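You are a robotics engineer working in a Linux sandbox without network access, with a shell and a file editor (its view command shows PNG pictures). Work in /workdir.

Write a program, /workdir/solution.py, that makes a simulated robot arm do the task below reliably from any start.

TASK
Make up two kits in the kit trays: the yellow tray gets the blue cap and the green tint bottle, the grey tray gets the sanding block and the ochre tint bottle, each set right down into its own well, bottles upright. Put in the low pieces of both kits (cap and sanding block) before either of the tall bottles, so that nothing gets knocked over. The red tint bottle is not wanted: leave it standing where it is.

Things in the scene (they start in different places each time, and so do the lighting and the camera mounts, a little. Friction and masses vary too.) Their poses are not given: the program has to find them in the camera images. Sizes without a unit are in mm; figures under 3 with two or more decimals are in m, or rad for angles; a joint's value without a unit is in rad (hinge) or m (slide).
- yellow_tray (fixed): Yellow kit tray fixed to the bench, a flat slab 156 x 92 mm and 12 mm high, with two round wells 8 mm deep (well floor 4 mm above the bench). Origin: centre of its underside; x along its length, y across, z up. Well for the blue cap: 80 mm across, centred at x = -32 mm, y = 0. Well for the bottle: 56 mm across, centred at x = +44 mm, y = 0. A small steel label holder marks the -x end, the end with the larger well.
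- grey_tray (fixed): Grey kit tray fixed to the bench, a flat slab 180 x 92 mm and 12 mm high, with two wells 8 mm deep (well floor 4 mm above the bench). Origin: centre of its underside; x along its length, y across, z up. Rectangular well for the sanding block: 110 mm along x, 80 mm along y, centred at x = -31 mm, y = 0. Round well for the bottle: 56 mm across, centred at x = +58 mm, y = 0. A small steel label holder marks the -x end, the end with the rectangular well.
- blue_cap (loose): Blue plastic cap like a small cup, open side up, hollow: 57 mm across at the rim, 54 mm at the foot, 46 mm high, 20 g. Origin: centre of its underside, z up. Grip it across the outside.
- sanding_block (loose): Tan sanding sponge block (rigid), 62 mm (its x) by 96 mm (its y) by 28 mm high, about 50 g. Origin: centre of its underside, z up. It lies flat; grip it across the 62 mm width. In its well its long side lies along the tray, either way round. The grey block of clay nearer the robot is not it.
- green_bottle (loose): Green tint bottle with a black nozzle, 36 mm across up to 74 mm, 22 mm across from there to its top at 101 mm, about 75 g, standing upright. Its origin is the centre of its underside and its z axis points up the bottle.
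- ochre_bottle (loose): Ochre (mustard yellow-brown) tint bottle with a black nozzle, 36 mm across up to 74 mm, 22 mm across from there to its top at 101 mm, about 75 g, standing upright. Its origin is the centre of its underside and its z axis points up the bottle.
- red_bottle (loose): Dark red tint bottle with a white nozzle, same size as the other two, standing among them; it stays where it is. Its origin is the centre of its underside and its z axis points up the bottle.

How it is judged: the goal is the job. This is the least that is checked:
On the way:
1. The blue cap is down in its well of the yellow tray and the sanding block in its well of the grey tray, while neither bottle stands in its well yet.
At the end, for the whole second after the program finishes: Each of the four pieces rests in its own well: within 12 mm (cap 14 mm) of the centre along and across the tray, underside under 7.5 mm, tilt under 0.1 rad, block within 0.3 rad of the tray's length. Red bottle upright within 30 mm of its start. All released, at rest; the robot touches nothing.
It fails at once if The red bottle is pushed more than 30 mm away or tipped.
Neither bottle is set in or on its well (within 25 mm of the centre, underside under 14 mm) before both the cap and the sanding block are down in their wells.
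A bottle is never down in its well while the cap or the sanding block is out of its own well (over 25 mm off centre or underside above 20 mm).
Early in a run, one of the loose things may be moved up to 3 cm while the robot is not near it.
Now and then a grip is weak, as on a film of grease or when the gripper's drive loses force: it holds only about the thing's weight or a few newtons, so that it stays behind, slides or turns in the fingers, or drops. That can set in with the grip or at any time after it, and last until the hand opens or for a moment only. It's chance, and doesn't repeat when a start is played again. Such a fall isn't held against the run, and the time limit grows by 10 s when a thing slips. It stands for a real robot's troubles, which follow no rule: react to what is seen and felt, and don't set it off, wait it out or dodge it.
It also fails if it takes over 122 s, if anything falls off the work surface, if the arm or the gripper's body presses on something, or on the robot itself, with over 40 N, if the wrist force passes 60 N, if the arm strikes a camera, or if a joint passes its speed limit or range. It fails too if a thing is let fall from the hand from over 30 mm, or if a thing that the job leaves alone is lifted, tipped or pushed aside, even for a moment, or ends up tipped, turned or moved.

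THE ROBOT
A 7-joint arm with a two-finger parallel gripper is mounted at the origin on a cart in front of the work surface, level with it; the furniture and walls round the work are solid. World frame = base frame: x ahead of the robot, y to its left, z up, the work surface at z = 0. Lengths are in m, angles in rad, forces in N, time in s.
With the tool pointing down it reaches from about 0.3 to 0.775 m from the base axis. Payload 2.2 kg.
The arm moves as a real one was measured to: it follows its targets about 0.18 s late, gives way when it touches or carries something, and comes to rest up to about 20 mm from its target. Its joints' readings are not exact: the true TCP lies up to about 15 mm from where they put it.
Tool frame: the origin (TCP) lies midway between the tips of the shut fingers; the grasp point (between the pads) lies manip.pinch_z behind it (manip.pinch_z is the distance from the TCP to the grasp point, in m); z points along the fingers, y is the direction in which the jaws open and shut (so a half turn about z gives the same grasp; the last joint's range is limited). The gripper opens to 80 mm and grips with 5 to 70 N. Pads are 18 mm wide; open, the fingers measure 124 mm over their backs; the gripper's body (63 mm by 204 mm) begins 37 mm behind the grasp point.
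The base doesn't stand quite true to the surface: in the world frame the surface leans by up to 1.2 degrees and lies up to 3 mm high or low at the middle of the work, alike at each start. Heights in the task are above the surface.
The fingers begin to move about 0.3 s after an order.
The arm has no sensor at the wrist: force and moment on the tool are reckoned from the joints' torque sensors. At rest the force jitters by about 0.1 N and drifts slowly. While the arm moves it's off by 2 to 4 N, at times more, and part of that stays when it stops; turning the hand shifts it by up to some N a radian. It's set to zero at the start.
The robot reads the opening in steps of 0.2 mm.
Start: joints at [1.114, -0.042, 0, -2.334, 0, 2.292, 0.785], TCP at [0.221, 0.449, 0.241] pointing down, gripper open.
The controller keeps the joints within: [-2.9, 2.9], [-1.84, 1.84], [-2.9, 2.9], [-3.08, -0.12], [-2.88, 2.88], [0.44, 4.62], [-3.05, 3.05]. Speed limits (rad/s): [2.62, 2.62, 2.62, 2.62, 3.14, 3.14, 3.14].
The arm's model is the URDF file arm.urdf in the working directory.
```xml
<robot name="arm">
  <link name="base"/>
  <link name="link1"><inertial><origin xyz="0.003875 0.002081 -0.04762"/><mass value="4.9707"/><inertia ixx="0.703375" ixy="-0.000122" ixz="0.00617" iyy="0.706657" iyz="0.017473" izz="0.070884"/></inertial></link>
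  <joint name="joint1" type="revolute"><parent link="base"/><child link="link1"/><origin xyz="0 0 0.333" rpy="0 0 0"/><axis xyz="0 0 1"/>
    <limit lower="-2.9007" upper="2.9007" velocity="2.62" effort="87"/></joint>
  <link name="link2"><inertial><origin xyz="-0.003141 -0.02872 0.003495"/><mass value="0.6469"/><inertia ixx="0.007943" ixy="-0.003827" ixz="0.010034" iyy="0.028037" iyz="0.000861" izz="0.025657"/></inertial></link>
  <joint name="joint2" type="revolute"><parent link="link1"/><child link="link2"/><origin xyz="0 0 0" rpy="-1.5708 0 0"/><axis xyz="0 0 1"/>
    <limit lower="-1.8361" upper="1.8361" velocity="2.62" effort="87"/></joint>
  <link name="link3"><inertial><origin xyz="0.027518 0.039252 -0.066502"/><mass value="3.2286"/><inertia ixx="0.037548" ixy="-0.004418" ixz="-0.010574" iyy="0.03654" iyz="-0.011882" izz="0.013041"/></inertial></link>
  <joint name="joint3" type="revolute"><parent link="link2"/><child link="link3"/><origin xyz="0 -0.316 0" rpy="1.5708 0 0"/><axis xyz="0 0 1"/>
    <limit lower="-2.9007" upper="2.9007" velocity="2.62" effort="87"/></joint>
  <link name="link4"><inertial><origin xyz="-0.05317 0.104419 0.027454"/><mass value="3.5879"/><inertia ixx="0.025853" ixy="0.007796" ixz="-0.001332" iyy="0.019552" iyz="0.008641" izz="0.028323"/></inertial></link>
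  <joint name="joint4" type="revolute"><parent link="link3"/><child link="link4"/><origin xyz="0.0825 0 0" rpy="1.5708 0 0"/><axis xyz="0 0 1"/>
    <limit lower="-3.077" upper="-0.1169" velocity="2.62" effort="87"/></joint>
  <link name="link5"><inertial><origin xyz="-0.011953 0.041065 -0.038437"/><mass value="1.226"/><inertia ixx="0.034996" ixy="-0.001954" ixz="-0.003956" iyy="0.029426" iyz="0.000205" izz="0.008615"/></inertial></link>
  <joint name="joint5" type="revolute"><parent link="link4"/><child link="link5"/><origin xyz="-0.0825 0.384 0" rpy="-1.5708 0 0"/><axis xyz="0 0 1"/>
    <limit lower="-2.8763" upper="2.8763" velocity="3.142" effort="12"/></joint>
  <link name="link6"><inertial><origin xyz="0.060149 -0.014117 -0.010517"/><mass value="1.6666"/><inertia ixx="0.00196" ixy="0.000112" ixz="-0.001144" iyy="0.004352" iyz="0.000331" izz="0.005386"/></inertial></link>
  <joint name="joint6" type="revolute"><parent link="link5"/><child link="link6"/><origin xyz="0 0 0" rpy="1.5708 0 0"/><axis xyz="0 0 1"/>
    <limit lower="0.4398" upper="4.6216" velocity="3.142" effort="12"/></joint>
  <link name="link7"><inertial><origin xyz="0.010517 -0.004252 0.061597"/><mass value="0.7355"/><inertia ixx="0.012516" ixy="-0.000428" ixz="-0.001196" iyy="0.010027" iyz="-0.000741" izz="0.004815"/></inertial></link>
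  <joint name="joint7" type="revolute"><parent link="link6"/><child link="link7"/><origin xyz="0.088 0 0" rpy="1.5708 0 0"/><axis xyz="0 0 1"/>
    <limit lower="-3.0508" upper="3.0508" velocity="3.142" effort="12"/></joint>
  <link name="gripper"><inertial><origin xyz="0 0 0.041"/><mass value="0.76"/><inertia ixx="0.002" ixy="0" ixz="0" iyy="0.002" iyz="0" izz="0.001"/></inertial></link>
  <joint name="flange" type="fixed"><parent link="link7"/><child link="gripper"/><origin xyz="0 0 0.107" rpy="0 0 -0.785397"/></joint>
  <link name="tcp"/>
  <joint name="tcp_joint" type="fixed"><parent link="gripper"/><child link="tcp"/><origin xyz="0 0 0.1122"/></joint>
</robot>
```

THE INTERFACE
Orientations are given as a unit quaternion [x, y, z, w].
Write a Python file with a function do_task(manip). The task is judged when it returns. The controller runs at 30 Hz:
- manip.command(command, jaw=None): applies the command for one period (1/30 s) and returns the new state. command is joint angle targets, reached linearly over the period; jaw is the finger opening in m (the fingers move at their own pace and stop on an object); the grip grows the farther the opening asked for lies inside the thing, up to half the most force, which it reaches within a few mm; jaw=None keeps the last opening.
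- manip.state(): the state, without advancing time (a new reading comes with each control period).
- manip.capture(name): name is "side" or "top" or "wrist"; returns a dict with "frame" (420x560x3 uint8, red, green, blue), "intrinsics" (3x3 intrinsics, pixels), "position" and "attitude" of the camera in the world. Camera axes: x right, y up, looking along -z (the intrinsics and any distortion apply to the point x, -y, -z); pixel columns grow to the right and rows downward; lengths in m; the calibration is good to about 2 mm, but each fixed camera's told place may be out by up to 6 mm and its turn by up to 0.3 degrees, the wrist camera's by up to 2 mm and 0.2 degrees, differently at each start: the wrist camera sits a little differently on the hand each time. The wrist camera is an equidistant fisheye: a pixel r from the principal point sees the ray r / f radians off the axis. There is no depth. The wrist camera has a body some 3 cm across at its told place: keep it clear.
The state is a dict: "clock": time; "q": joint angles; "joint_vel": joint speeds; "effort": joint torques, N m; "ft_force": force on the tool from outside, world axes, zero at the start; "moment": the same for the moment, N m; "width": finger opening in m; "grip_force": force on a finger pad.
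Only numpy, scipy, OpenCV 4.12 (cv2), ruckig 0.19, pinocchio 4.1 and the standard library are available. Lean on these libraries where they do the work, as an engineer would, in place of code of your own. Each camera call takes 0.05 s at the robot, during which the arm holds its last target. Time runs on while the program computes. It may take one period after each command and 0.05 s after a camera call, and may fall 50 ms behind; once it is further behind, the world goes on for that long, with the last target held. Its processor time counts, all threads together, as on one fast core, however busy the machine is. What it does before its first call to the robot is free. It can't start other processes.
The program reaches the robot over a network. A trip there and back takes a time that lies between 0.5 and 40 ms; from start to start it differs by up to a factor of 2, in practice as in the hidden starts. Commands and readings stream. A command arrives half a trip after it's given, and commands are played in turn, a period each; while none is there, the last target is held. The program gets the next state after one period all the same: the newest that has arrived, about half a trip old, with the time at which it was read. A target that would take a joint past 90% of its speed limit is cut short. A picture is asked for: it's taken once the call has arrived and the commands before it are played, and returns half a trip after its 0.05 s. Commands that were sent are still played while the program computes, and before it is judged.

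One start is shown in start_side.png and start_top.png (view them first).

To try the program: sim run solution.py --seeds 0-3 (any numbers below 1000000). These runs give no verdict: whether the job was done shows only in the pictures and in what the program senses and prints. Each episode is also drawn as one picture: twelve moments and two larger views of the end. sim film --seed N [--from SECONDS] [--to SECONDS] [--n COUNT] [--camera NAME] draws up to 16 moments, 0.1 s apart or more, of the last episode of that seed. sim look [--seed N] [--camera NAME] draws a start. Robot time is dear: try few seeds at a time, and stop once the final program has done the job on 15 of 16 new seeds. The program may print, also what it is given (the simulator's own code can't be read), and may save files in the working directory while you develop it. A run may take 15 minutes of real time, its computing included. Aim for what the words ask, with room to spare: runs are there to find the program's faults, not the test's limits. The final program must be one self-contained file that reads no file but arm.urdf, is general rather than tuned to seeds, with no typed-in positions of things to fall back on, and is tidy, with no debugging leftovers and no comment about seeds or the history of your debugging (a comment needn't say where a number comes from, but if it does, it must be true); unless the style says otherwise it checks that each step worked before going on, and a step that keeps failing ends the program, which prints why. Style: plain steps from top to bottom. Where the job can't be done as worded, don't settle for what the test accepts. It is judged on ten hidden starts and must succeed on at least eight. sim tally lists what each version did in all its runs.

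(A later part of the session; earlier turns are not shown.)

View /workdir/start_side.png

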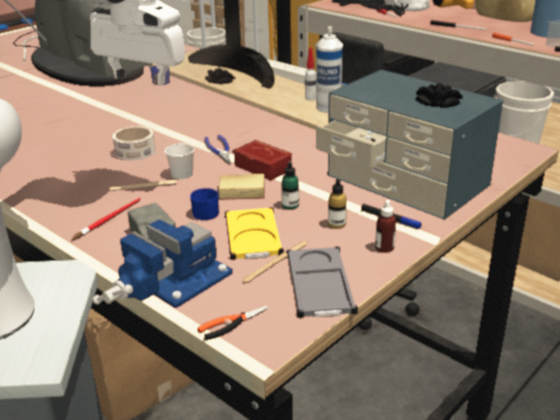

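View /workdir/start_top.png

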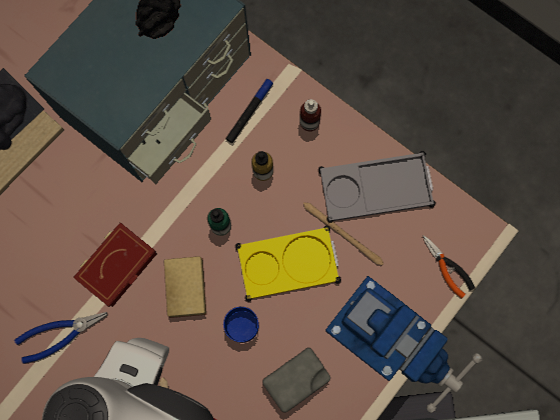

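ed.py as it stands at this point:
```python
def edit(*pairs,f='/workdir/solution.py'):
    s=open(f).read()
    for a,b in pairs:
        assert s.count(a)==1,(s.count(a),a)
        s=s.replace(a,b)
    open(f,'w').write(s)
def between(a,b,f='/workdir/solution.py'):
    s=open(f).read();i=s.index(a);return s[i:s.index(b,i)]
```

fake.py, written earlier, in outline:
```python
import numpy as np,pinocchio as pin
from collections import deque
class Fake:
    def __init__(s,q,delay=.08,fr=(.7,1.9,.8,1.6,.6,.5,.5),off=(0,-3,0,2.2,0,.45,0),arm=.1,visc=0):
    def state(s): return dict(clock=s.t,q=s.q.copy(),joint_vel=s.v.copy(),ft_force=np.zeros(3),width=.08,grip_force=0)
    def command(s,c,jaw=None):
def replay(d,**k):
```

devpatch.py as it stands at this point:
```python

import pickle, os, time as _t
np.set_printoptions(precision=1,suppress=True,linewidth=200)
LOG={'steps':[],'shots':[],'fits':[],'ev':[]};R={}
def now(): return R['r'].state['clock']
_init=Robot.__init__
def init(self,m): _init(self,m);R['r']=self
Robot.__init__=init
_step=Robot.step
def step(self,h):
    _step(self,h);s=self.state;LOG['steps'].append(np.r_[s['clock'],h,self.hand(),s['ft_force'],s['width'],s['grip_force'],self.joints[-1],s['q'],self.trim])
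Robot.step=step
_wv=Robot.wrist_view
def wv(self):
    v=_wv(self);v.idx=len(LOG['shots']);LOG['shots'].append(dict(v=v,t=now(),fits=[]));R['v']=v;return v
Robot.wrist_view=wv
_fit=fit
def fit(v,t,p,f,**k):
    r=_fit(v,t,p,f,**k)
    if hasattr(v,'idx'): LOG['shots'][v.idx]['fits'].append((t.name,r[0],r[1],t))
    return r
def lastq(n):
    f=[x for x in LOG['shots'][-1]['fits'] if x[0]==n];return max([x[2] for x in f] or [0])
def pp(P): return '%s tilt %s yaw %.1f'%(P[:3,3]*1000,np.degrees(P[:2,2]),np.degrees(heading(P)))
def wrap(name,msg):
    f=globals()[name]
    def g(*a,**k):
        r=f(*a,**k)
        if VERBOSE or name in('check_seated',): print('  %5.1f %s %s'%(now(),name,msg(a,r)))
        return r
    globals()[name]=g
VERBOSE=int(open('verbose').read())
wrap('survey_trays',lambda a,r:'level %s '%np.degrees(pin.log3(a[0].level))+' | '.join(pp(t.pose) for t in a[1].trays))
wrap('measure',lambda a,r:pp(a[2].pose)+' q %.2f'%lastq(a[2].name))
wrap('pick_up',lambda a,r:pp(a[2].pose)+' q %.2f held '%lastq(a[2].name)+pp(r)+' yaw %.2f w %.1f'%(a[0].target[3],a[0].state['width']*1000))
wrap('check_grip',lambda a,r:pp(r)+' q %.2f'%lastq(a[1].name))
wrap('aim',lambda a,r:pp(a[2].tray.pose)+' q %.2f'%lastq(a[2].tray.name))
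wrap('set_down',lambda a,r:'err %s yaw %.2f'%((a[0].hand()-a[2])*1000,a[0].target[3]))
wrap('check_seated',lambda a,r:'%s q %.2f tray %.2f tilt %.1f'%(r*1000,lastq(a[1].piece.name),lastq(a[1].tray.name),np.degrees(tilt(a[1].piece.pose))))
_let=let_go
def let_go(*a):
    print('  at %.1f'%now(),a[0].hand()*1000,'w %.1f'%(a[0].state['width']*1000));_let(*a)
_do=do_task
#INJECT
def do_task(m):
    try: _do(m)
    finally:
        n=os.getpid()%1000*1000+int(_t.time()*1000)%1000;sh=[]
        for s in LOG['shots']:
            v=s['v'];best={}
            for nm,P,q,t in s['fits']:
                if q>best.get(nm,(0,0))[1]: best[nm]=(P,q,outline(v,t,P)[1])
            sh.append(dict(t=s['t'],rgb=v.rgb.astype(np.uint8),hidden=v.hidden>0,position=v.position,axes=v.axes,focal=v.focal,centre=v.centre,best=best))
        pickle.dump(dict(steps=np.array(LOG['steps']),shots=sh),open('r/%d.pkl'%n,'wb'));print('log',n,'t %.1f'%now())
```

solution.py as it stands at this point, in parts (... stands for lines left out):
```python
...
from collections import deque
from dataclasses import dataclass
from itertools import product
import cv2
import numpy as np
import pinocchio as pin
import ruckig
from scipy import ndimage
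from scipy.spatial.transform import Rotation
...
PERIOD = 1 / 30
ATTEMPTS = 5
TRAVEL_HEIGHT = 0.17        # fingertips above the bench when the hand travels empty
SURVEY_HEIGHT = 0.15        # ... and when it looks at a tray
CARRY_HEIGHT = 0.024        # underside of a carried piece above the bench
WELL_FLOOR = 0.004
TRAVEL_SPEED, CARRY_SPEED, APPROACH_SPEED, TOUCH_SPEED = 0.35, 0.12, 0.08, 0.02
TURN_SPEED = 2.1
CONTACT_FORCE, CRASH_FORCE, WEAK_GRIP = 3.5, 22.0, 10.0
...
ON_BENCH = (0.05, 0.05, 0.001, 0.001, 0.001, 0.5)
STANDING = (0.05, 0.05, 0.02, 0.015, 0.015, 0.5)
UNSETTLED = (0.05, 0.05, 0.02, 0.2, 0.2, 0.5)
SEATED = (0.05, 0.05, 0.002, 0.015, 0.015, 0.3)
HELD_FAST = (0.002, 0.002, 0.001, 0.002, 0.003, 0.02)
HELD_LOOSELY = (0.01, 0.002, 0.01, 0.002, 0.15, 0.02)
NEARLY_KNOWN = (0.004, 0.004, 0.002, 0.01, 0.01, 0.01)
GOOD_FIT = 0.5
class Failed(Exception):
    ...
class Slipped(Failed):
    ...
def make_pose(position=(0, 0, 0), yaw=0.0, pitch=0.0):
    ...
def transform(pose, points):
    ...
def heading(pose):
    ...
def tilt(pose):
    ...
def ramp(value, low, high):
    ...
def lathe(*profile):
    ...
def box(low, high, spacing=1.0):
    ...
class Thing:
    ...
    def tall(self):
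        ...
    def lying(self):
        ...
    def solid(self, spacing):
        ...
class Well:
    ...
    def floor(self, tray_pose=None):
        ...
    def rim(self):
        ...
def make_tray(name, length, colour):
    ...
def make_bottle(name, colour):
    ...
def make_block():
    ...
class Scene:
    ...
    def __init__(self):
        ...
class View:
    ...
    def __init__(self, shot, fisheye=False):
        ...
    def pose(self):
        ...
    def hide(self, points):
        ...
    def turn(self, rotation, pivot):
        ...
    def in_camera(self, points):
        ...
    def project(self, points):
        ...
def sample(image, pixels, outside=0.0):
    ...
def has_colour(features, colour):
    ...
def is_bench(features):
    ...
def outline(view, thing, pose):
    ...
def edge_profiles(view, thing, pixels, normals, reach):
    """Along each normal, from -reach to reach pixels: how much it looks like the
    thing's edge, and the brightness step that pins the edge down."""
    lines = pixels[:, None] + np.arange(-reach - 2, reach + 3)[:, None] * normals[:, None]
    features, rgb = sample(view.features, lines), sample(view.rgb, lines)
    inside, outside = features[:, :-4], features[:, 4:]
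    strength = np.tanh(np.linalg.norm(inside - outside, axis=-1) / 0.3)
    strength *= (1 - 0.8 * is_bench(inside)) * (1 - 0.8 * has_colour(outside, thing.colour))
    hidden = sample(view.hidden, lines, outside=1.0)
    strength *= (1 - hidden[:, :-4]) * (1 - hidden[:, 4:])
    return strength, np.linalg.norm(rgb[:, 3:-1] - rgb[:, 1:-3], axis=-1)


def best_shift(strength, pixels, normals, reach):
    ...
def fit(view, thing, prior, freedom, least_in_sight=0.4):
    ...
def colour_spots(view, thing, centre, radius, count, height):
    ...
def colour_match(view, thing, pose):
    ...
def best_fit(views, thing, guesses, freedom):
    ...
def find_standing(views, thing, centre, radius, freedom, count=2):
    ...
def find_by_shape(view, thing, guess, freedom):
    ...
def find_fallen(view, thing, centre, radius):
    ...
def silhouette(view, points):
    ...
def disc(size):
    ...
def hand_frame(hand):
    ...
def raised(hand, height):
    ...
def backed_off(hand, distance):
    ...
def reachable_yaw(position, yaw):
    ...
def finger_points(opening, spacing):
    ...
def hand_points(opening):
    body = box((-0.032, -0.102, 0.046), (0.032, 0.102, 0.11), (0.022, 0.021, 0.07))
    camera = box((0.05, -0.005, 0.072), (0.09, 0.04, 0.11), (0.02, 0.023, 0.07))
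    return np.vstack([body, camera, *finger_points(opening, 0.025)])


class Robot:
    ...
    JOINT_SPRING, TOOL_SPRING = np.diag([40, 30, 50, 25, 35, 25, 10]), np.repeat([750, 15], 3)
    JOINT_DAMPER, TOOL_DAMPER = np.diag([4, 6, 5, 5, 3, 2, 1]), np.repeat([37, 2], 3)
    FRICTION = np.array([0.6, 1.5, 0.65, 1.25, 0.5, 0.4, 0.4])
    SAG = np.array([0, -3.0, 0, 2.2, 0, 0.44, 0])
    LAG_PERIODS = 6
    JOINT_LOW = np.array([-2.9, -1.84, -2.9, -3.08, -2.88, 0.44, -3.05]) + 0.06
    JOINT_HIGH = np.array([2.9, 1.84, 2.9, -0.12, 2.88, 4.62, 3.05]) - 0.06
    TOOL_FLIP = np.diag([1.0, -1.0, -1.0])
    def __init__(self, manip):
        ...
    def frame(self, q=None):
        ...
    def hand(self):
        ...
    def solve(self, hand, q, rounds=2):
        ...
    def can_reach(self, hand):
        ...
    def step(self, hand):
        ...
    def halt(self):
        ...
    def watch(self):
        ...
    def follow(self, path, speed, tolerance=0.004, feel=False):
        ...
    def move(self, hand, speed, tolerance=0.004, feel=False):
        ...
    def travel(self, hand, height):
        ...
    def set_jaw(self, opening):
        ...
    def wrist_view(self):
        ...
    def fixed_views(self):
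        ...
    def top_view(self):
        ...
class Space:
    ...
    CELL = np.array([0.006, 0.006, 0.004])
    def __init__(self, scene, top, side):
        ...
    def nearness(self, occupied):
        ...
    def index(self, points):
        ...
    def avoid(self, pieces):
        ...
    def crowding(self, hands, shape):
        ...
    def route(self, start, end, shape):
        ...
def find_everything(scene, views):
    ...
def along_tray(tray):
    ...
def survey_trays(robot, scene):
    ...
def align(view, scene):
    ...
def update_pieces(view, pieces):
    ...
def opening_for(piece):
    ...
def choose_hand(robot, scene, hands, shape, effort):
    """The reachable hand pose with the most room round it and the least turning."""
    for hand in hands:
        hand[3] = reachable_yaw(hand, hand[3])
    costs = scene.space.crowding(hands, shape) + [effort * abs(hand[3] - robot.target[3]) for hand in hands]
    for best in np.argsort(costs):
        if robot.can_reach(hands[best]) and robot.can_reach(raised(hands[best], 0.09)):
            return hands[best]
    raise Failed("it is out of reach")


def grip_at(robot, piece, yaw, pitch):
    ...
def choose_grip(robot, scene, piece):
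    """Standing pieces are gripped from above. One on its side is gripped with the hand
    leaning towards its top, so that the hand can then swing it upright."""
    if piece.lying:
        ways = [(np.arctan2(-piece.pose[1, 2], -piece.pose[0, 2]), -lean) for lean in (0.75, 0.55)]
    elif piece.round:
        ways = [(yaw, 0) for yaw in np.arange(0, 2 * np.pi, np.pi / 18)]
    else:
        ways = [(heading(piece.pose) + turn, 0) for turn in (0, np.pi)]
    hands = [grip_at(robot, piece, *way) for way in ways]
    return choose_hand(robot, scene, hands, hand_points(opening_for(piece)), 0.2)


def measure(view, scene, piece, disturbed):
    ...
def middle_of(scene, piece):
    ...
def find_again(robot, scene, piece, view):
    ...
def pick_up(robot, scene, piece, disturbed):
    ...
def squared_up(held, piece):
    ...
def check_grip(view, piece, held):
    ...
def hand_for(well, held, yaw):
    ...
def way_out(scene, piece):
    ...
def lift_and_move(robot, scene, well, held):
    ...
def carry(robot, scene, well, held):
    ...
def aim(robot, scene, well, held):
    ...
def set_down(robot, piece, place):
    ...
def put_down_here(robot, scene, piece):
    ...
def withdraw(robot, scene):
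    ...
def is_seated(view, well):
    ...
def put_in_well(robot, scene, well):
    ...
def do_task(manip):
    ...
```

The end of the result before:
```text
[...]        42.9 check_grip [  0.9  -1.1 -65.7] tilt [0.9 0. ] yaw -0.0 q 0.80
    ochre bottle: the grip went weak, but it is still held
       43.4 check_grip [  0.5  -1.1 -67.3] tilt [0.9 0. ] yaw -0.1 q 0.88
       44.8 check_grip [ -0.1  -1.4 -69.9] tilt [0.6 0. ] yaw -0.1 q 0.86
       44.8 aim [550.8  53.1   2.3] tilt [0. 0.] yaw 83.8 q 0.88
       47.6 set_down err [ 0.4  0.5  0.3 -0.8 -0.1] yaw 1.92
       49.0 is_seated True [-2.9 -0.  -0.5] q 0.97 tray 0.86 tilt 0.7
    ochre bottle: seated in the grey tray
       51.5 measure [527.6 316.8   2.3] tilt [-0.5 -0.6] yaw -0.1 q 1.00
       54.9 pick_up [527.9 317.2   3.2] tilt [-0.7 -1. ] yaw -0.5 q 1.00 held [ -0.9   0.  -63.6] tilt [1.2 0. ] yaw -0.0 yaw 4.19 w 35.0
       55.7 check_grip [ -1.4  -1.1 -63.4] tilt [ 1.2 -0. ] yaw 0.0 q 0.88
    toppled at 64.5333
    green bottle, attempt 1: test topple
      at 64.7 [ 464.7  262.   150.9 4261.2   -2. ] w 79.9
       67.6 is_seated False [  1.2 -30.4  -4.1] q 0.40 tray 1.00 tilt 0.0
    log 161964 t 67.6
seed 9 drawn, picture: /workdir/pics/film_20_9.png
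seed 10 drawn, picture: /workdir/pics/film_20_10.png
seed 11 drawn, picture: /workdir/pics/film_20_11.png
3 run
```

```bash
cd /workdir; python3 show.py 159281 37 60; cp m.png a.png; python3 show.py 160707 63 67; cp m.png b.png;python3 show.py 161964 55 70; python3 -c "
import cv2,numpy as np
cv2.imwrite('m.png',np.vstack([cv2.imread(f) for f in ('a.png','b.png','m.png')]))"
```

View /workdir/m.png

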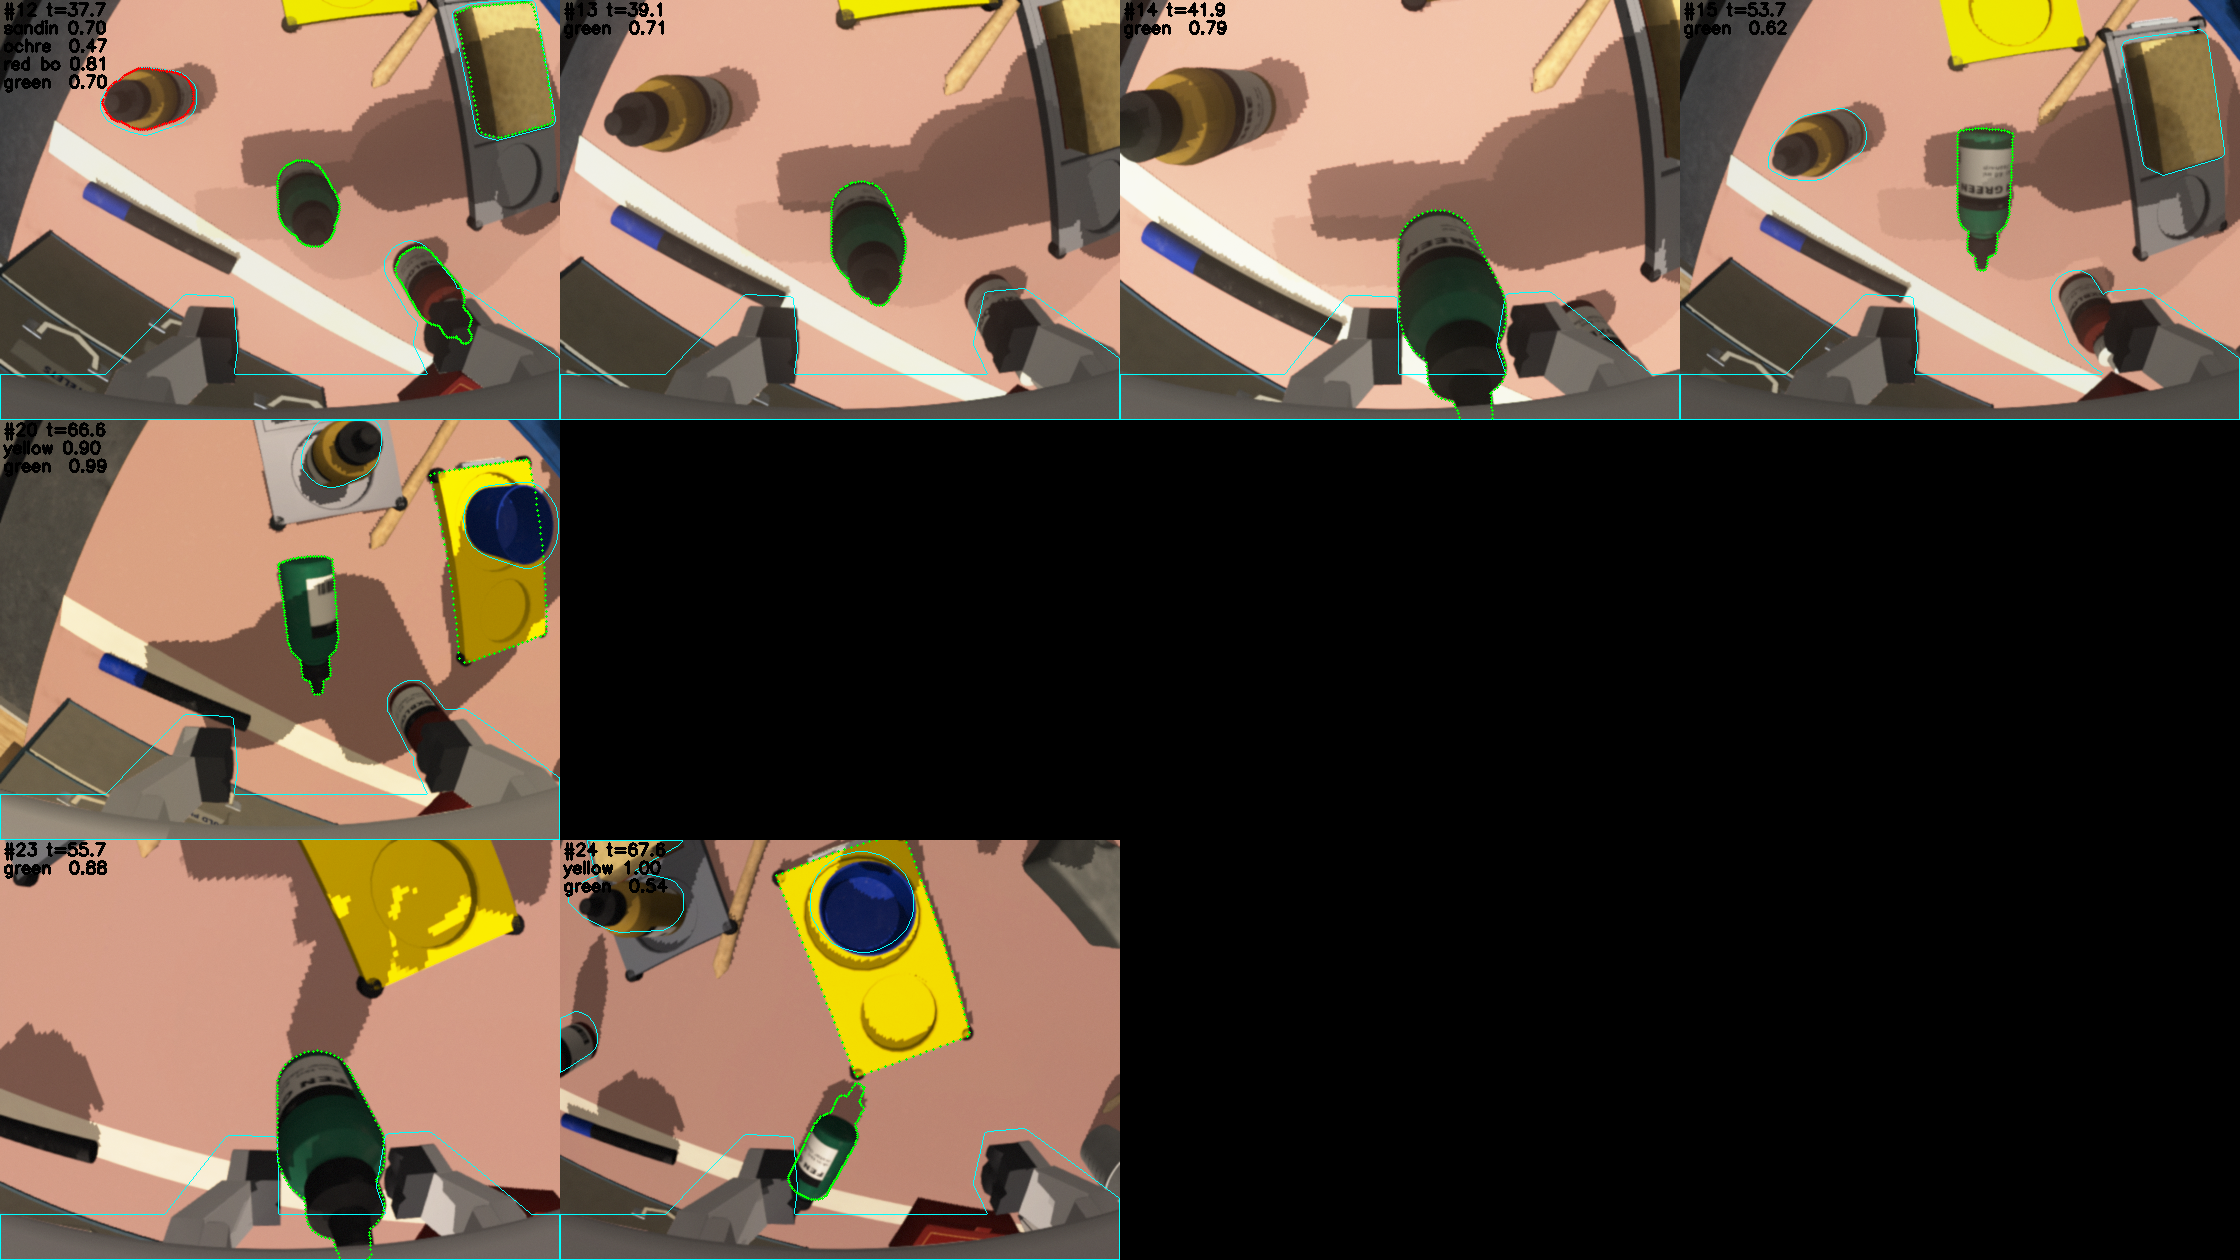

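```bash
cd /workdir; python3 - <<'E'
from ed import *
edit(("def fit(v,t,p,f,**k):\n    r=_fit(v,t,p,f,**k)","def fit(v,t,p,f,*a,**k):\n    r=_fit(v,t,p,f,*a,**k)"),f='devpatch.py')
edit(("    strength *= (1 - 0.8 * is_bench(inside)) *","    bench_inside = is_bench(inside) * ramp(rgb[:, :-4, 1], 45, 70)      # flare tints black things like the bench\n    strength *= (1 - 0.8 * bench_inside) *"),
("        ways = [(np.arctan2(-piece.pose[1, 2], -piece.pose[0, 2]), -lean) for lean in (0.75, 0.55)]","        to_top = np.arctan2(piece.pose[1, 2], piece.pose[0, 2])\n        ways = [(to_top + np.pi, -0.75), (to_top + np.pi, -0.55), (to_top, 0.65), (to_top, 0.5)]"),
("    return np.vstack([body, camera, *finger","    wrist = lathe((0.05, 0.14), (0.05, 0.18), (0.06, 0.22))[::4]\n    return np.vstack([body, camera, wrist, *finger"),
("robot.can_reach(raised(hands[best], 0.09))","robot.can_reach(raised(backed_off(hands[best], 0.04), 0.09))"),
)
E
cat > t14.py <<'E'
from solution import *
from fake import Fake
import pickle
Fake.capture=lambda s,n:pickle.load(open('d/p_0.pkl','rb'))['wrist']
r=Robot(Fake(np.array([1.114,-.042,0,-2.334,0,2.292,.785])))
for xy in ((.5,.3),(.6,.17),(.66,.18),(.42,.2)):
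    print(xy)
    for d,pit in ((np.pi,-.75),(np.pi,-.55),(0,.65),(0,.5)):
        s=''
        for a in np.arange(0,6.28,np.pi/12):
            h=np.r_[xy,.016,reachable_yaw(xy,a+d),pit];s+='#' if r.can_reach(h) and r.can_reach(raised(backed_off(h,.04),.09)) else '.'
        print('  ',s)
out=[]
for n in (160707,161964):
  sh=pickle.load(open('r/%d.pkl'%n,'rb'))['shots']
  for s in (sh[1],sh[6]):
    f=cv2.resize(s['rgb'][20:340,200:420,::-1],None,fx=2.6,fy=2.6,interpolation=cv2.INTER_CUBIC)
    for k,(P,q,px) in s['best'].items():
        for u in (px-(200,20)+.5)*2.6: cv2.circle(f,(int(u[0]),int(u[1])),1,(0,255,0),-1)
    out.append(f)
cv2.imwrite('m.png',np.hstack(out))
E
python3 t14.py
```

View /workdir/m.png

```text
(0.5, 0.3)
   ######........##########
   ######..################
   ##############....######
   #############.###.######
(0.6, 0.17)
   ...##.....#..###########
   #####..#################
   ########################
   ###############..#######
(0.66, 0.18)
   .......###############..
   ......#################.
   .....###########.#####..
   ...############..#######
(0.42, 0.2)
   #####........###########
   #####........###########
   #############....#######
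   ##############...#######
```

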